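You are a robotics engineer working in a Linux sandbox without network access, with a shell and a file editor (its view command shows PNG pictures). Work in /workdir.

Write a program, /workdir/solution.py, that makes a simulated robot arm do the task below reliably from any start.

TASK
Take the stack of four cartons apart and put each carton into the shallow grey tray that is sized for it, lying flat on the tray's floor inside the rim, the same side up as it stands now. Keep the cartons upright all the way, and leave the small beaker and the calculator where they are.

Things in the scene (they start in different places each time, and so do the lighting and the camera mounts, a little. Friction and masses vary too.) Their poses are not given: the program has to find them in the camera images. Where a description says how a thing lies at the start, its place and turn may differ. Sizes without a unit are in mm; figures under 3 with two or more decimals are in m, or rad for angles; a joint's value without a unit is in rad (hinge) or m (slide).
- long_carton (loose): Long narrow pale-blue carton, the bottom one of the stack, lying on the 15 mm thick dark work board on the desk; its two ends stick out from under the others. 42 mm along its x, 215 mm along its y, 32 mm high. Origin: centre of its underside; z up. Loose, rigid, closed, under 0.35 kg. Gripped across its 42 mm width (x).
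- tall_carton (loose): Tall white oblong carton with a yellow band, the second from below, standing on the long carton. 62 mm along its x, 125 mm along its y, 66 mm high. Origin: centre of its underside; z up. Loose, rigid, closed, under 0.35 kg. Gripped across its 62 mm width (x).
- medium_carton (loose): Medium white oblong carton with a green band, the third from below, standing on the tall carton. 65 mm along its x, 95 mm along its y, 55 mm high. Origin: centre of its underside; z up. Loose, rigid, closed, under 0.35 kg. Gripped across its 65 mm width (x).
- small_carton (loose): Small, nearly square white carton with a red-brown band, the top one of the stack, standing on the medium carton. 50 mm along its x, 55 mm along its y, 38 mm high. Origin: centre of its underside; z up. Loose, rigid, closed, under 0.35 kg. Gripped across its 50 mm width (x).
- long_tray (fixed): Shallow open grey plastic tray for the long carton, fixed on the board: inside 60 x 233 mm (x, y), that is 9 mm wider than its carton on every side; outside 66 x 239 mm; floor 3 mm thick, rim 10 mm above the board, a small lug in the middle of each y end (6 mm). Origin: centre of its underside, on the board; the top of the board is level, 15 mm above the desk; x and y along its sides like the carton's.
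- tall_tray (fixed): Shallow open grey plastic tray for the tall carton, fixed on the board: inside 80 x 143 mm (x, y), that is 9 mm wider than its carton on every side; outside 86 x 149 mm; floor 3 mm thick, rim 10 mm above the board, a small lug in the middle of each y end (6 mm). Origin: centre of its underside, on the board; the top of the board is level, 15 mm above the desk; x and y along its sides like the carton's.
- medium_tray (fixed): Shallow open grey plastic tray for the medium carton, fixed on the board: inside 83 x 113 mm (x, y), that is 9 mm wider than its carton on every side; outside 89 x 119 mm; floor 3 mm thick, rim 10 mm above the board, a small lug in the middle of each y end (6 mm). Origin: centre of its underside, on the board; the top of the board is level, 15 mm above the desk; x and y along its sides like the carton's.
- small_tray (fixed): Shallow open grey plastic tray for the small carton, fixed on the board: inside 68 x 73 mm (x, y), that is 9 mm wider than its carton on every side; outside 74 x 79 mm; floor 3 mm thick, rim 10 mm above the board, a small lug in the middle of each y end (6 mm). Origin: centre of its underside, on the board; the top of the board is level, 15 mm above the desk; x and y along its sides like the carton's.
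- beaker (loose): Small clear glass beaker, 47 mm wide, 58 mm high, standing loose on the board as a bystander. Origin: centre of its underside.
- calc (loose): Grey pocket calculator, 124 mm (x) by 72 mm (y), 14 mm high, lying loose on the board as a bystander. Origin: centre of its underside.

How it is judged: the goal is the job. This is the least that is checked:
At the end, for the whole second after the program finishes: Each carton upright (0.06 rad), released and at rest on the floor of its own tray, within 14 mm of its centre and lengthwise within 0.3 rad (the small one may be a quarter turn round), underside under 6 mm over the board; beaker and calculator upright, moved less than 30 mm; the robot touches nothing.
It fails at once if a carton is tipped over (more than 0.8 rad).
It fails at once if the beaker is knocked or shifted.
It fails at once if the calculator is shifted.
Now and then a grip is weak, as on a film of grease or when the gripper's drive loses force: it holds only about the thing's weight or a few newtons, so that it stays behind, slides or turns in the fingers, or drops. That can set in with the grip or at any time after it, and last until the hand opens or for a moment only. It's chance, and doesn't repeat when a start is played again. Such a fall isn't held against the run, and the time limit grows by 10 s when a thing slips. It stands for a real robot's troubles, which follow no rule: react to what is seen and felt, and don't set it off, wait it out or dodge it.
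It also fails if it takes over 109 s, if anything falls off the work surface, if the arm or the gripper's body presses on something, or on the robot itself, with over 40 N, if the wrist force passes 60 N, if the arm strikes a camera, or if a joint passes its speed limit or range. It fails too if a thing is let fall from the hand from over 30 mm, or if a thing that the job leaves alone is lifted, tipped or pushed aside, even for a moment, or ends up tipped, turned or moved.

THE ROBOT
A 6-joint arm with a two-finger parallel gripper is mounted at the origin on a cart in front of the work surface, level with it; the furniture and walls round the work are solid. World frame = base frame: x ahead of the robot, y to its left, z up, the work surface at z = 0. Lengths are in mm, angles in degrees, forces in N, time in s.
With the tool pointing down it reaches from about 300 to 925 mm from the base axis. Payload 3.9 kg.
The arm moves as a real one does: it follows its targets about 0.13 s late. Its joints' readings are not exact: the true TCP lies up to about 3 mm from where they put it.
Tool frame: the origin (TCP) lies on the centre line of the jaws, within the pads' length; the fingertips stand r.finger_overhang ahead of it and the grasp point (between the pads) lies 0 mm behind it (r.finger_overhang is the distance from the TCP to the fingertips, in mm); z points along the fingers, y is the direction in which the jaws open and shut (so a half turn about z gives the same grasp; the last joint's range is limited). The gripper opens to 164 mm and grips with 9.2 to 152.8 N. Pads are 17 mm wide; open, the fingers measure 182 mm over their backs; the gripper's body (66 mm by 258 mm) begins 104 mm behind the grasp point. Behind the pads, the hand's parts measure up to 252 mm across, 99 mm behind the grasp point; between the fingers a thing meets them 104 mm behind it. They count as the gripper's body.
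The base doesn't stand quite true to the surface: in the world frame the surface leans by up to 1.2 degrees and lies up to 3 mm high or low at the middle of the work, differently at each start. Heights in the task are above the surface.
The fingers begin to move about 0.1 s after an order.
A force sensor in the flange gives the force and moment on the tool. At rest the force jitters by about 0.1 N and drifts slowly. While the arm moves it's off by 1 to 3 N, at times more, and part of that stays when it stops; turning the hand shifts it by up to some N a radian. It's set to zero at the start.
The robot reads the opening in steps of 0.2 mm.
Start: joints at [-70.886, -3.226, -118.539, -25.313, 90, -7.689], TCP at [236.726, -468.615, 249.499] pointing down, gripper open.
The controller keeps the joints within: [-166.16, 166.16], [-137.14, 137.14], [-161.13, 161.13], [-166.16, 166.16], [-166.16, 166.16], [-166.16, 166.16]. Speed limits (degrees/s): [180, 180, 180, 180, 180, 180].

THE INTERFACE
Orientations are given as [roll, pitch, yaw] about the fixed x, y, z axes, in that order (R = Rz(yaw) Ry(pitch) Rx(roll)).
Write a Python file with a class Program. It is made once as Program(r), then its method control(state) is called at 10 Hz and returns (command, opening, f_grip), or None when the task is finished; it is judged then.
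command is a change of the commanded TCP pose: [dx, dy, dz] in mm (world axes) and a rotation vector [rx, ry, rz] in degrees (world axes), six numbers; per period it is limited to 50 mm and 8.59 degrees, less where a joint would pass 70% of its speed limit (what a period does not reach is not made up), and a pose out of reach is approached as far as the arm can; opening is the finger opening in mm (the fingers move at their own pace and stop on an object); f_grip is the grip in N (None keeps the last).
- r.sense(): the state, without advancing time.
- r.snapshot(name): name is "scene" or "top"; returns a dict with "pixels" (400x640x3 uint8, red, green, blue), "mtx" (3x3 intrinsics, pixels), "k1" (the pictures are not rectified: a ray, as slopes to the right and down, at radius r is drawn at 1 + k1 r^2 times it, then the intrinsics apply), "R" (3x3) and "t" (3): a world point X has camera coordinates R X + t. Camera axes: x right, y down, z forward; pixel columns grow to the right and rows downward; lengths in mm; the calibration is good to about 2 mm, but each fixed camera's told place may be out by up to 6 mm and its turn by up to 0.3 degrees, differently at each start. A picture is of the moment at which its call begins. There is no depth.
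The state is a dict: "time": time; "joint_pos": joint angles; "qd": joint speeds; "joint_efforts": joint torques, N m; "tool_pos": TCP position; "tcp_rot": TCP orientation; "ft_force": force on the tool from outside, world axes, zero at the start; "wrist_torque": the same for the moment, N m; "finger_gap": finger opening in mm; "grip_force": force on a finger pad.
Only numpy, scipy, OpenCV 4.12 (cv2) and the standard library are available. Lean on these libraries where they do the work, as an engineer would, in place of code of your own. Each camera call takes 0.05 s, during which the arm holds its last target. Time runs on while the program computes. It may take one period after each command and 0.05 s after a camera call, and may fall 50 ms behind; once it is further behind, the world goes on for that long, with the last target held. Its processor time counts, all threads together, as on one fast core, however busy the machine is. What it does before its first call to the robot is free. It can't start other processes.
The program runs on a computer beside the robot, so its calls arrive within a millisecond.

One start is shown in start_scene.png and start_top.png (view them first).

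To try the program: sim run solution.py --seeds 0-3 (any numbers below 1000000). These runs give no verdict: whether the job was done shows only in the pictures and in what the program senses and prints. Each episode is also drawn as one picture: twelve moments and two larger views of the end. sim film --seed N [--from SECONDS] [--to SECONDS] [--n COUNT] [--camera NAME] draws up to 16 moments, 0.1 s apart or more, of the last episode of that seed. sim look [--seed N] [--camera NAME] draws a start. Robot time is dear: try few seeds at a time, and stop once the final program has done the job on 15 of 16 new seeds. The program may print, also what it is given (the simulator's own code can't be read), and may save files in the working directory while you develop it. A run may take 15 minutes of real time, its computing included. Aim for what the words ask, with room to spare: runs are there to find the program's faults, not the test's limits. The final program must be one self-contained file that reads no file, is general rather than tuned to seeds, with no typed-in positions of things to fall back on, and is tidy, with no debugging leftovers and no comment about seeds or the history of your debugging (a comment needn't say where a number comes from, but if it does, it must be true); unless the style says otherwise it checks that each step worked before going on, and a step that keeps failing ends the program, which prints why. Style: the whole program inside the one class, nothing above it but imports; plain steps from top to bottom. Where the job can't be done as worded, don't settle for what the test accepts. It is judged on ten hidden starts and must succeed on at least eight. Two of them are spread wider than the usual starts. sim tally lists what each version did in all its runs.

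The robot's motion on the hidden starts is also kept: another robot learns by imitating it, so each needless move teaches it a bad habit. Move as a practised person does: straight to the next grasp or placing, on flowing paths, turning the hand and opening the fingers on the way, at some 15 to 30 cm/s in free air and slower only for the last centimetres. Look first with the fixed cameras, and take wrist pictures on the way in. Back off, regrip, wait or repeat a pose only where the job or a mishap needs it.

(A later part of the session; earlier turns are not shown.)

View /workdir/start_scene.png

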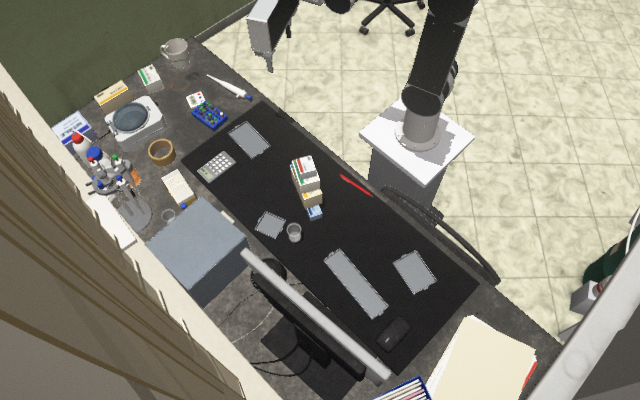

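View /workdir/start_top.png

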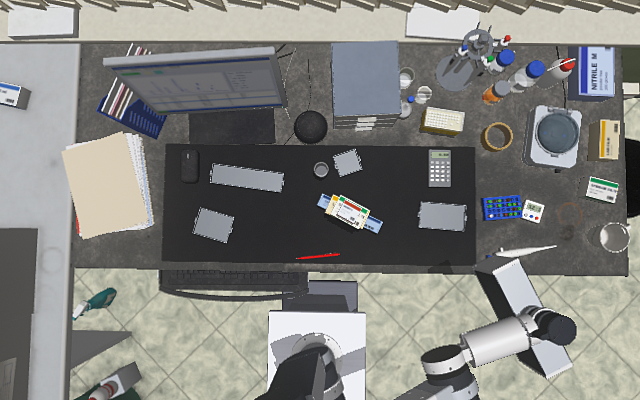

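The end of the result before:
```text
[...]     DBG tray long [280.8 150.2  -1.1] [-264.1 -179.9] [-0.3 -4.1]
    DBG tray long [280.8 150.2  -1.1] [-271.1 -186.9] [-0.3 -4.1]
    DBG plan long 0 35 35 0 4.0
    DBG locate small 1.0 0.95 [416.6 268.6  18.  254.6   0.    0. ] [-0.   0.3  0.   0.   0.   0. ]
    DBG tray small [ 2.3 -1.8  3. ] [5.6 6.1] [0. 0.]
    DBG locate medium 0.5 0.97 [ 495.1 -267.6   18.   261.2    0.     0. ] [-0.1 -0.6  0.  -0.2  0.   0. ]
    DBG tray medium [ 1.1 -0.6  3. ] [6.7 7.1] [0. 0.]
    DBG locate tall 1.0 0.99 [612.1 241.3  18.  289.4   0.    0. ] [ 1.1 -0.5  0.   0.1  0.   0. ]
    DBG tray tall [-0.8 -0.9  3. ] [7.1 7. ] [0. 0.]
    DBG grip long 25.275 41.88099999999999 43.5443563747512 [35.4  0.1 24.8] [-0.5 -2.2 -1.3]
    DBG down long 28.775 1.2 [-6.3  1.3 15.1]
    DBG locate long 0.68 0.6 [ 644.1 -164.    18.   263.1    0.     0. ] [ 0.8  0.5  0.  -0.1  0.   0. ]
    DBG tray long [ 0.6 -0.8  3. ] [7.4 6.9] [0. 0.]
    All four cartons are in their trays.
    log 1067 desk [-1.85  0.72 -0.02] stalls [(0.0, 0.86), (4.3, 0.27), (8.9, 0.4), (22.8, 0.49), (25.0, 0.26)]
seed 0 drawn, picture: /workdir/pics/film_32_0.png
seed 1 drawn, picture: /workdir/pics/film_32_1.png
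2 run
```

```bash
cd /workdir; cat > lg.py <<'E'
import pickle,sys,numpy as np
np.set_printoptions(precision=1,suppress=True,linewidth=200)
L=pickle.load(open('logs/%s.pkl'%sys.argv[1],'rb'))[0]
r=list(map(float,sys.argv[2:]))
for a,b in zip(r[::2],r[1::2]):
  for st,c,o,f in L:
    if a<=st['time']<=b: print('%.2f'%st['time'],st['tool_pos'],st['tcp_rot'][1:],'cz %.1f'%c[2],'F',st['ft_force'],'M',(st['wrist_torque']*1000).round(),'gap %.1f gf %.1f'%(st['finger_gap'],st['grip_force']),round(o),f)
  print()
E
python3 lg.py 8312 3.2 5.7 13.2 14.5 20.8 22.2; python3 lg.py 1067 14.2 15.5
```

View /workdir/pics/film_32_1.png

```text
3.24 [514.2 -88.6 203.1] [   0.6 -106.1] cz 193.3 F [ 5.  -3.1 -0.1] M [-118. -187.   -8.] gap 74.0 gf 0.0 74 16.0
3.34 [514.2 -88.4 197.8] [   0.6 -106.1] cz 193.3 F [ 4.8 -3.3 -0.5] M [-120. -184.   -5.] gap 74.0 gf 0.0 0 16.0
3.44 [514.2 -88.3 194.8] [   0.6 -106.1] cz 193.3 F [ 4.6 -3.  -0.4] M [-136. -161.    7.] gap 74.0 gf 0.0 0 16.0
3.54 [514.3 -88.2 194.1] [   0.6 -106.1] cz 192.9 F [ 4.6 -2.8  0. ] M [-116. -180.    7.] gap 64.9 gf 0.0 0 16.0
3.83 [514.4 -88.2 193.9] [   0.6 -106. ] cz 192.5 F [ 4.3 -3.   0.7] M [-106. -162.   -4.] gap 49.9 gf 6.7 0 16.0
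3.93 [514.4 -88.2 193.5] [   0.6 -106. ] cz 192.1 F [ 4.5 -2.9 -0.2] M [-135. -255.   -3.] gap 49.9 gf 1.9 0 16.0
4.03 [514.4 -88.1 193. ] [   0.6 -106. ] cz 191.7 F [ 4.4 -2.6  0.5] M [-132. -233.    1.] gap 49.9 gf 1.9 0 16.0
4.13 [514.5 -88.1 192.7] [   0.6 -106. ] cz 191.7 F [ 4.9 -3.3  0.6] M [-127. -206.   17.] gap 49.9 gf 1.9 0 16.0
4.23 [514.5 -88.1 192.2] [   0.6 -106. ] cz 191.7 F [ 5.  -2.9  0.2] M [-108. -174.    9.] gap 49.9 gf 1.9 0 16.0
4.33 [514.5 -88.1 192.1] [   0.6 -106.1] cz 191.7 F [ 4.7 -2.8  0.3] M [-102. -155.    5.] gap 49.9 gf 1.9 0 16.0
4.43 [514.5 -88.1 192.1] [   0.6 -106.1] cz 191.7 F [ 4.5 -2.6  0.2] M [-103. -129.    4.] gap 49.9 gf 1.9 0 16.0
4.53 [514.5 -88.1 192.1] [   0.6 -106. ] cz 191.7 F [ 4.5 -2.6 -0.2] M [-103. -122.    4.] gap 49.9 gf 1.9 0 16.0
4.63 [514.5 -88.1 192.1] [   0.6 -106.1] cz 191.7 F [ 4.7 -2.6  0.2] M [-108. -124.    9.] gap 49.9 gf 1.9 0 16.0
4.73 [514.5 -88.1 192.1] [   0.6 -106.1] cz 194.5 F [ 4.7 -2.9  0. ] M [ -98. -124.    5.] gap 49.9 gf 1.9 0 16.0
4.83 [514.4 -88.1 192.1] [   0.6 -106.1] cz 200.1 F [ 5.6 -3.2  0.4] M [-164. -304.   -2.] gap 49.9 gf 1.9 0 16.0
4.93 [513.7 -87.8 193.4] [   0.6 -106.1] cz 208.6 F [ 5.2 -2.4 -1.6] M [-133. -222.   -4.] gap 49.9 gf 1.9 0 16.0
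5.03 [514.  -88.  198.8] [   0.6 -106.1] cz 219.8 F [ 5.  -3.2 -1.3] M [-118. -153.   -1.] gap 49.9 gf 1.9 0 16.0
5.13 [514.4 -88.1 207.2] [   0.6 -106.1] cz 226.6 F [ 4.  -3.3 -1.9] M [-103. -134.   -3.] gap 49.9 gf 1.9 0 16.0
5.23 [514.9 -87.5 217.2] [   0.6 -106. ] cz 228.8 F [ 5.2 -4.5 -0.1] M [-221. -142.    2.] gap 49.9 gf 1.9 0 16.0
5.33 [515.2 -82.3 224.7] [   0.6 -105.8] cz 228.3 F [ 4.7 -4.6  0.2] M [-275. -177.    6.] gap 28.0 gf 0.0 64 16.0
5.43 [515.1 -71.8 228.1] [   0.6 -105.5] cz 224.9 F [ 4.4 -4.  -0.6] M [-179. -130.   -5.] gap 4.6 gf 0.0 64 16.0
5.53 [515.6 -59.5 229. ] [   0.6 -105.1] cz 223.3 F [ 5.2 -3.7  0.9] M [-137. -206.   -5.] gap 13.9 gf 0.0 64 16.0
5.63 [515.2 -47.4 226.5] [   0.6 -104.6] cz 223.3 F [ 4.2 -1.9 -0.4] M [  -7. -170.    2.] gap 28.0 gf 0.0 64 16.0

13.20 [512.3 267.3  62.8] [  0.8 -94.1] cz 52.2 F [ 3.8 -1.9 -0.4] M [ -89. -152.   -8.] gap 49.9 gf 15.9 0 16.0
13.30 [512.2 267.4  57.6] [  0.7 -94.1] cz 49.6 F [ 3.8 -2.3 -1.2] M [ -75. -147.   -8.] gap 49.9 gf 15.9 0 16.0
13.40 [512.2 267.4  53.7] [  0.8 -94.1] cz 48.1 F [ 3.3 -1.6 -0.5] M [ -70. -140.   -7.] gap 49.9 gf 15.9 0 16.0
13.50 [512.1 267.5  50.9] [  0.7 -94.1] cz 46.5 F [ 3.5 -1.5 -0.5] M [ -59. -137.    1.] gap 49.9 gf 15.9 0 16.0
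13.60 [512.2 267.5  49. ] [  0.8 -94.1] cz 44.9 F [ 3.7 -1.9 -0.4] M [ -85. -162.    3.] gap 49.9 gf 15.9 0 16.0
13.70 [512.1 267.5  47.4] [  0.7 -94.1] cz 43.3 F [ 4.  -2.  -0.4] M [ -81. -148.  -27.] gap 49.9 gf 15.9 0 16.0
13.80 [512.9 267.9  46.7] [  0.8 -94.1] cz 46.7 F [-0.1 -4.1 13.1] M [-596. 1245.    5.] gap 49.9 gf 15.9 64 16.0
13.90 [513.5 268.1  46.6] [  0.8 -94.1] cz 46.7 F [-4.4 -5.  21.1] M [-951. 2418.   26.] gap 49.9 gf 15.9 64 16.0
14.10 [512.4 267.4  46.1] [  0.7 -94.1] cz 49.4 F [ 3.4 -1.4  0.5] M [ -63. -140.  -10.] gap 63.4 gf 0.0 64 16.0
14.20 [512.1 267.4  46.6] [  0.7 -94.1] cz 54.9 F [ 3.6 -1.5 -0.6] M [ -76. -116.   -1.] gap 64.0 gf 0.0 64 16.0
14.30 [512.1 267.3  49. ] [  0.7 -94.1] cz 63.1 F [ 3.7 -1.6 -0.9] M [ -76. -129.    2.] gap 64.0 gf 0.0 64 16.0
14.40 [512.5 267.5  54.3] [  0.7 -94.1] cz 54.3 F [ 4.2 -2.6 -1.2] M [ -85. -141.  -21.] gap 64.0 gf 0.0 109 16.0
14.50 [513.3 267.7  59.8] [  0.8 -94.1] cz 54.3 F [ 4.1 -1.3  2.8] M [ -62. -175.    2.] gap 64.0 gf 0.0 109 16.0

20.88 [ 628.  -195.3   69.6] [ 0.2 19.2] cz 59.1 F [-9.5 -5.6 -0.7] M [-191.  307.  100.] gap 94.8 gf 11.9 0 16.0
20.98 [ 628.  -195.2   64.5] [ 0.2 19.2] cz 56.5 F [-9.3 -5.4 -0.7] M [-181.  301.  102.] gap 94.8 gf 11.9 0 16.0
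21.07 [ 627.9 -195.2   60.6] [ 0.2 19.2] cz 54.9 F [-9.2 -5.4 -0.5] M [-191.  288.  103.] gap 94.8 gf 11.9 0 16.0
21.18 [ 627.9 -195.2   57.8] [ 0.2 19.2] cz 53.4 F [-9.9 -5.4 -0.1] M [-193.  312.  103.] gap 94.8 gf 11.8 0 16.0
21.27 [ 627.9 -195.3   55.9] [ 0.2 19.2] cz 51.8 F [-9.9 -4.2  1.6] M [-42. 383.  94.] gap 94.8 gf 11.9 0 16.0
21.38 [ 628.1 -195.2   54.5] [ 0.2 19.2] cz 50.2 F [-9.9 -4.6  2.1] M [-54. 344.  89.] gap 94.8 gf 11.9 0 16.0
21.48 [ 628.  -195.2   52.8] [ 0.2 19.2] cz 49.1 F [-9.8 -4.7  1.4] M [-157.  317.  107.] gap 94.8 gf 11.9 0 16.0
21.57 [ 628.  -195.2   51.3] [ 0.2 19.2] cz 48.3 F [-9.3 -5.   1. ] M [-266.  259.  102.] gap 94.8 gf 11.9 0 16.0
21.68 [ 627.9 -195.2   50. ] [ 0.2 19.2] cz 47.9 F [-9.4 -5.7  0.7] M [-345.  225.  103.] gap 94.8 gf 11.9 0 16.0
21.77 [ 627.9 -195.1   49.1] [ 0.2 19.2] cz 47.9 F [-9.1 -5.6  1.1] M [-409.  212.   99.] gap 94.8 gf 11.9 109 16.0
21.88 [ 627.8 -195.1   48.6] [ 0.2 19.2] cz 47.9 F [-9.2 -6.2  1. ] M [-463.  186.  103.] gap 94.8 gf 11.9 109 16.0
22.07 [ 627.6 -195.    48.2] [ 0.2 19.2] cz 50.7 F [-9.6 -5.2  0.4] M [-191.  293.  102.] gap 108.3 gf 0.0 109 16.0
22.18 [ 627.6 -195.    48.2] [ 0.2 19.2] cz 56.3 F [-9.7 -5.3  0.1] M [-188.  279.  100.] gap 108.9 gf 0.0 109 16.0

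14.22 [ 495.4 -269.5   72.6] [ -0.2 -99.1] cz 61.8 F [-3.  -0.7 -0.1] M [ 12. -10. -34.] gap 64.9 gf 11.5 0 16.0
14.32 [ 495.3 -269.5   67.4] [ -0.2 -99.1] cz 59.2 F [-3.3 -0.7 -0.3] M [ 16. -13. -51.] gap 64.9 gf 11.5 0 16.0
14.43 [ 495.2 -269.4   63.5] [ -0.2 -99.1] cz 57.6 F [-2.7 -0.8 -0.9] M [ 17. -16. -47.] gap 64.9 gf 11.5 0 16.0
14.53 [ 495.2 -269.5   60.7] [ -0.2 -99.1] cz 56.1 F [-3.4 -0.5 -0.7] M [  4.  -1. -49.] gap 64.9 gf 11.5 0 16.0
14.62 [ 495.2 -269.5   58.8] [ -0.2 -99.1] cz 54.5 F [-2.8 -0.5 -0.4] M [ -3. -14. -40.] gap 64.9 gf 11.5 0 16.0
14.72 [ 495.2 -269.5   57.2] [ -0.2 -99.1] cz 52.9 F [-2.9 -0.9 -0.1] M [ -1. -13. -38.] gap 64.9 gf 11.5 0 16.0
14.82 [ 495.2 -269.6   55.6] [ -0.2 -99.1] cz 51.8 F [-3.5 -1.   1.8] M [ 22. 170. -52.] gap 64.9 gf 11.5 0 16.0
14.93 [ 495.2 -269.6   54.1] [ -0.2 -99.1] cz 51.0 F [-3.6 -0.7  1.5] M [ 16.  71. -34.] gap 64.9 gf 11.5 0 16.0
15.03 [ 495.2 -269.6   52.9] [ -0.2 -99.1] cz 50.6 F [-2.8 -1.5  1.3] M [-18. -38. -38.] gap 64.9 gf 11.5 0 16.0
15.12 [ 495.2 -269.5   52. ] [ -0.2 -99.1] cz 50.6 F [-2.9 -1.5  1.7] M [ -34. -111.  -32.] gap 64.9 gf 11.5 79 16.0
15.22 [ 495.2 -269.5   51.5] [ -0.2 -99.1] cz 50.6 F [-2.5 -1.3  1.3] M [ -46. -168.  -38.] gap 64.9 gf 11.5 79 16.0
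15.43 [ 495.  -269.3   51.1] [ -0.2 -99.1] cz 53.4 F [-2.8 -1.2  0.3] M [ -2. -15. -39.] gap 78.3 gf 0.0 79 16.0
```

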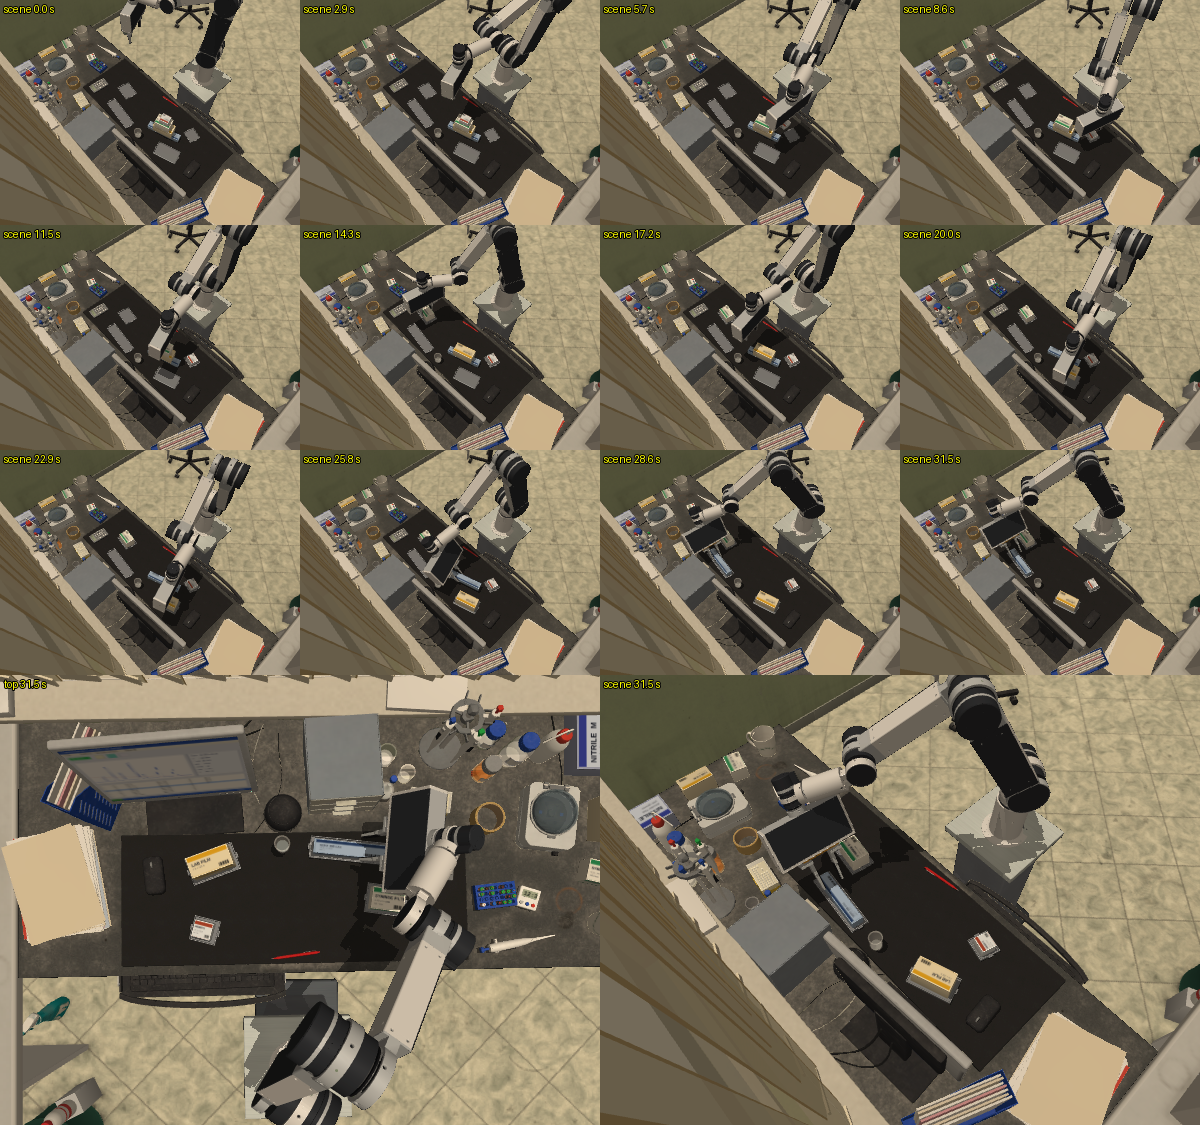

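```bash
cd /workdir; python3 lg.py 8312 18.2 20.9; python3 lg.py 1067 11 14.3 25 26
```

```text
18.27 [ 512.7 -101.   161.8] [  0.5 -12.6] cz 150.6 F [-6.8 -1.8 -0.4] M [-21. 206.  43.] gap 118.9 gf 0.0 119 16.0
18.38 [ 512.4 -100.9  155.9] [  0.5 -12.6] cz 150.6 F [-7.1 -1.3  0.3] M [-18. 215.  42.] gap 118.9 gf 0.0 0 16.0
18.48 [ 512.2 -100.8  152.5] [  0.5 -12.6] cz 150.6 F [-6.6 -1.6 -0.1] M [ -2. 198.  46.] gap 118.9 gf 0.0 0 16.0
18.57 [ 512.2 -100.8  151.6] [  0.5 -12.6] cz 150.6 F [-6.9 -1.7  0.8] M [-17. 206.  53.] gap 109.8 gf 0.0 0 16.0
18.77 [ 512.2 -100.8  151.3] [  0.5 -12.6] cz 153.4 F [-7.9 -1.7  1.9] M [ 12. 398.  68.] gap 95.0 gf 16.0 0 16.0
18.88 [ 512.2 -100.8  151.4] [  0.5 -12.6] cz 159.0 F [-6.7 -2.4  2. ] M [-161.  153.   41.] gap 95.0 gf 16.0 0 16.0
18.98 [ 511.  -100.4  152.3] [  0.7 -12.6] cz 167.5 F [-7.7 -1.8 -2.2] M [  0. 248.  59.] gap 95.0 gf 15.9 0 16.0
19.07 [ 511.3 -100.5  157.6] [  0.7 -12.6] cz 178.7 F [-7.3 -2.1 -2. ] M [-20. 200.  49.] gap 95.0 gf 15.9 0 16.0
19.18 [ 511.9 -100.6  166. ] [  0.6 -12.6] cz 186.0 F [-7.6 -0.9 -1.5] M [ -2. 216.  60.] gap 95.0 gf 15.9 0 16.0
19.27 [ 513.  -101.1  175.9] [  0.6 -12.3] cz 189.2 F [-8.3 -0.9 -0.8] M [ 61. 296.  37.] gap 95.0 gf 15.9 0 16.0
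19.38 [ 517.2 -104.3  184. ] [  0.5 -11.2] cz 188.5 F [-9.  -0.8 -1.1] M [ 81. 367.  49.] gap 95.0 gf 15.9 0 16.0
19.48 [ 525.8 -111.1  188.9] [ 0.4 -8.9] cz 183.8 F [-9.1 -1.  -0.1] M [ 79. 355.  51.] gap 95.0 gf 15.9 0 16.0
19.57 [ 538.6 -121.5  189.4] [ 0.4 -5.5] cz 177.9 F [-8.6 -1.3  0.5] M [ 61. 359.  50.] gap 95.0 gf 15.9 0 16.0
19.68 [ 554.7 -134.8  185.9] [ 0.4 -1. ] cz 168.9 F [-9.2 -2.2 -1.1] M [-53. 324.  73.] gap 95.0 gf 15.9 0 16.0
19.77 [ 572.1 -149.2  180.2] [0.4 3.7] cz 156.7 F [-8.7 -3.3  0.2] M [-124.  263.   79.] gap 94.8 gf 11.9 0 16.0
19.88 [ 588.9 -163.   171.8] [0.4 8.3] cz 143.4 F [-10.   -4.6  -0.5] M [-131.  270.   93.] gap 94.8 gf 11.9 0 16.0
19.98 [ 603.9 -175.3  160.6] [ 0.3 12.4] cz 130.0 F [-8.5 -5.9  0.1] M [-235.  208.   97.] gap 94.8 gf 11.9 0 16.0
20.07 [ 615.3 -184.8  147.6] [ 0.3 15.5] cz 118.6 F [-8.2 -5.1 -0.9] M [-250.  191.   97.] gap 94.8 gf 11.9 0 16.0
20.18 [ 622.7 -191.   134.4] [ 0.3 17.6] cz 109.1 F [-8.6 -6.1 -0. ] M [-266.  207.   99.] gap 94.8 gf 11.9 0 16.0
20.27 [ 626.9 -194.3  122.6] [ 0.3 18.8] cz 99.6 F [-9.5 -6.2 -2.2] M [-226.  305.  119.] gap 94.8 gf 11.9 0 16.0
20.38 [ 629.1 -195.7  113.3] [ 0.2 19.1] cz 90.1 F [-8.8 -6.  -0.1] M [-241.  248.  104.] gap 94.8 gf 11.9 0 16.0
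20.48 [ 629.  -195.7  103.1] [ 0.2 19.2] cz 81.6 F [-9.3 -5.3 -0.2] M [-199.  276.   90.] gap 94.8 gf 11.9 0 16.0
20.57 [ 628.7 -195.6   93.3] [ 0.2 19.2] cz 74.0 F [-9.5 -5.3 -0.3] M [-185.  309.  102.] gap 94.8 gf 11.9 0 16.0
20.68 [ 628.4 -195.5   84.3] [ 0.2 19.2] cz 67.4 F [-9.4 -5.4 -0.9] M [-201.  297.   97.] gap 94.8 gf 11.9 0 16.0
20.77 [ 628.2 -195.4   76.4] [ 0.2 19.2] cz 62.7 F [-10.   -5.5  -0.5] M [-181.  298.   96.] gap 94.8 gf 11.9 0 16.0
20.88 [ 628.  -195.3   69.6] [ 0.2 19.2] cz 59.1 F [-9.5 -5.6 -0.7] M [-191.  307.  100.] gap 94.8 gf 11.9 0 16.0

11.03 [533.2 124.4 152.8] [ -0.5 -71.4] cz 150.9 F [-0.1  0.2 -0.2] M [ 73. -91.   1.] gap 89.0 gf 0.0 0 16.0
11.12 [533.2 124.4 151.9] [ -0.5 -71.4] cz 150.9 F [ 0.   0.2 -0.1] M [  82. -102.  -11.] gap 79.9 gf 0.0 0 16.0
11.32 [533.3 124.4 151.8] [ -0.5 -71.4] cz 153.7 F [-0.5 -0.4  1.2] M [59. 74. -5.] gap 65.1 gf 15.9 0 16.0
11.43 [533.2 124.4 151.8] [ -0.5 -71.4] cz 159.3 F [0.2 0.1 2. ] M [ 71. -95.  -0.] gap 65.1 gf 15.9 0 16.0
11.53 [532.  124.2 152.6] [ -0.5 -71.4] cz 167.8 F [-0.5 -0.4 -2.1] M [ 82. -53.   2.] gap 64.9 gf 11.6 0 16.0
11.62 [532.4 124.2 158.1] [ -0.5 -71.4] cz 179.0 F [-0.5 -0.5 -1.9] M [  86. -124.   -8.] gap 64.9 gf 11.5 0 16.0
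11.72 [532.9 124.3 166.4] [ -0.5 -71.4] cz 186.4 F [-0.4 -0.5 -1.6] M [  99. -112.    7.] gap 64.9 gf 11.5 0 16.0
11.82 [533.3 123.3 176.6] [ -0.5 -71.5] cz 190.0 F [-0.2  1.  -0.2] M [ 200. -120.  -12.] gap 64.9 gf 11.5 0 16.0
11.93 [533.1 117.7 184.7] [ -0.5 -71.9] cz 189.8 F [0.1 1.4 0.5] M [ 237. -112.   -2.] gap 64.9 gf 11.5 0 16.0
12.03 [532.9 105.9 189.9] [ -0.5 -72.7] cz 185.8 F [0.8 1.3 0.8] M [ 246. -149.   -7.] gap 64.9 gf 11.5 0 16.0
12.12 [531.2  87.5 190.5] [ -0.5 -74. ] cz 181.8 F [ 0.2  1.6 -0.5] M [230. -94. -12.] gap 64.9 gf 11.5 0 16.0
12.22 [528.8  63.6 187.7] [ -0.5 -75.6] cz 177.8 F [-1.2  1.2  1. ] M [103. -93. -23.] gap 64.9 gf 11.5 0 16.0
12.32 [526.3  37.7 183.9] [ -0.5 -77.5] cz 173.8 F [-0.1 -0.4 -0.9] M [ 76. -89. -14.] gap 64.9 gf 11.5 0 16.0
12.43 [523.8  11.5 179.9] [ -0.5 -79.3] cz 169.7 F [-1.2 -0.4  0.4] M [ 51. -75. -19.] gap 64.9 gf 11.5 0 16.0
12.53 [521.3 -14.9 176.2] [ -0.5 -81.2] cz 165.7 F [-1.6 -0.1  0.1] M [ 45. -48. -14.] gap 64.9 gf 11.5 0 16.0
12.62 [518.9 -41.2 172.6] [ -0.5 -83. ] cz 161.7 F [-1.3 -0.1 -0.4] M [ 49. -73. -19.] gap 64.9 gf 11.5 0 16.0
12.72 [516.3 -67.4 168.7] [ -0.5 -84.8] cz 157.7 F [-2.  -1.   0.3] M [ 35. -57. -28.] gap 64.9 gf 11.5 0 16.0
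12.82 [513.8 -93.7 164.7] [ -0.5 -86.7] cz 153.7 F [-1.8 -0.3  0.1] M [ 29. -51. -22.] gap 64.9 gf 11.5 0 16.0
12.93 [ 511.2 -119.9  160.6] [ -0.4 -88.5] cz 149.6 F [-0.9 -0.3  0.6] M [ 17. -68. -34.] gap 64.9 gf 11.5 0 16.0
13.03 [ 507.9 -145.8  155.8] [ -0.4 -90.4] cz 145.6 F [-3.1  0.2 -0.4] M [ 39.  -9. -37.] gap 64.9 gf 11.5 0 16.0
13.12 [ 505.  -171.9  151.5] [ -0.3 -92.2] cz 141.6 F [-1.9  0.4  0.2] M [ 17. -37. -35.] gap 64.9 gf 11.5 0 16.0
13.22 [ 502.5 -198.1  147.6] [ -0.3 -94.1] cz 136.2 F [-1.3 -0.5 -0.5] M [ 19. -40. -38.] gap 64.9 gf 11.5 0 16.0
13.32 [ 500.  -223.5  143.4] [ -0.3 -95.9] cz 129.4 F [-2.  -1.  -0.8] M [-103.  -12.  -35.] gap 64.9 gf 11.5 0 16.0
13.43 [ 497.9 -244.2  138.2] [ -0.3 -97.3] cz 121.3 F [-2.5 -2.2 -0.8] M [-134.    4.  -42.] gap 64.9 gf 11.5 0 16.0
13.53 [ 496.6 -258.8  131.7] [ -0.3 -98.3] cz 111.8 F [-2.8 -2.2 -0.9] M [-171.    0.  -34.] gap 64.9 gf 11.5 0 16.0
13.62 [ 496.5 -267.1  124.3] [ -0.3 -98.9] cz 102.3 F [-2.5 -2.3  0.3] M [-183.  -35.  -44.] gap 64.9 gf 11.5 0 16.0
13.72 [ 496.5 -269.4  115.2] [ -0.3 -99.1] cz 92.8 F [-3.2 -1.  -0.8] M [-32.  -3. -50.] gap 64.9 gf 11.5 0 16.0
13.82 [ 496.3 -269.6  105.5] [ -0.2 -99.1] cz 84.3 F [-2.6 -0.6 -1.1] M [  3.  -6. -49.] gap 64.9 gf 11.5 0 16.0
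13.93 [ 496.1 -269.6   96.1] [ -0.2 -99.1] cz 76.7 F [-3.1 -0.6 -0.8] M [ 15.  -2. -29.] gap 64.9 gf 11.5 0 16.0
14.03 [ 496.  -269.6   87.3] [ -0.2 -99.1] cz 70.1 F [-3.  -1.2 -0.8] M [ 10. -14. -44.] gap 64.9 gf 11.5 0 16.0
14.12 [ 495.7 -269.5   79.4] [ -0.2 -99.1] cz 65.4 F [-2.9 -0.6 -0.4] M [  2. -15. -56.] gap 64.9 gf 11.5 0 16.0
14.22 [ 495.4 -269.5   72.6] [ -0.2 -99.1] cz 61.8 F [-3.  -0.7 -0.1] M [ 12. -10. -34.] gap 64.9 gf 11.5 0 16.0

25.02 [540.8  99.3  36.8] [ 34.7 -74.2] cz 35.8 F [ 0.4 -1.6 -3.8] M [-1229.  -633.    32.] gap 56.9 gf 0.0 0 44.0
25.27 [541.   99.3  36.7] [ 34.7 -74.2] cz 38.5 F [-0.5 -2.2 -1.3] M [-1112.  -390.   115.] gap 41.9 gf 43.5 0 44.0
25.38 [541.   99.3  36.7] [ 34.7 -74.2] cz 43.8 F [ 1.5 -1.8 -3.9] M [-1301.  -917.  -155.] gap 41.9 gf 43.5 0 44.0
25.48 [539.6  99.5  37.9] [ 34.8 -74.3] cz 51.8 F [-0.1 -0.9 -6.1] M [-1475.  -713.    52.] gap 41.9 gf 43.5 0 44.0
25.57 [539.6  99.6  42.7] [ 34.8 -74.3] cz 62.4 F [-0.2 -1.2 -5.8] M [-1472.  -747.    31.] gap 41.9 gf 43.5 0 44.0
25.68 [540.3  99.4  50.6] [ 34.8 -74.2] cz 73.1 F [ 0.4 -1.5 -6.4] M [-1456.  -746.    26.] gap 41.9 gf 43.5 0 44.0
25.77 [540.8  99.3  60.7] [ 34.8 -74.2] cz 83.7 F [-0.3 -1.1 -5.5] M [-1429.  -731.    26.] gap 41.9 gf 43.5 0 44.0
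25.88 [541.2  99.2  71.4] [ 34.7 -74.2] cz 94.3 F [ 0.6 -0.9 -5.4] M [-1418.  -711.    39.] gap 41.9 gf 43.5 0 44.0
25.98 [541.4  99.2  82.1] [ 34.7 -74.2] cz 105.0 F [ 0.1 -1.4 -6. ] M [-1427.  -716.    33.] gap 41.9 gf 43.5 0 44.0
```

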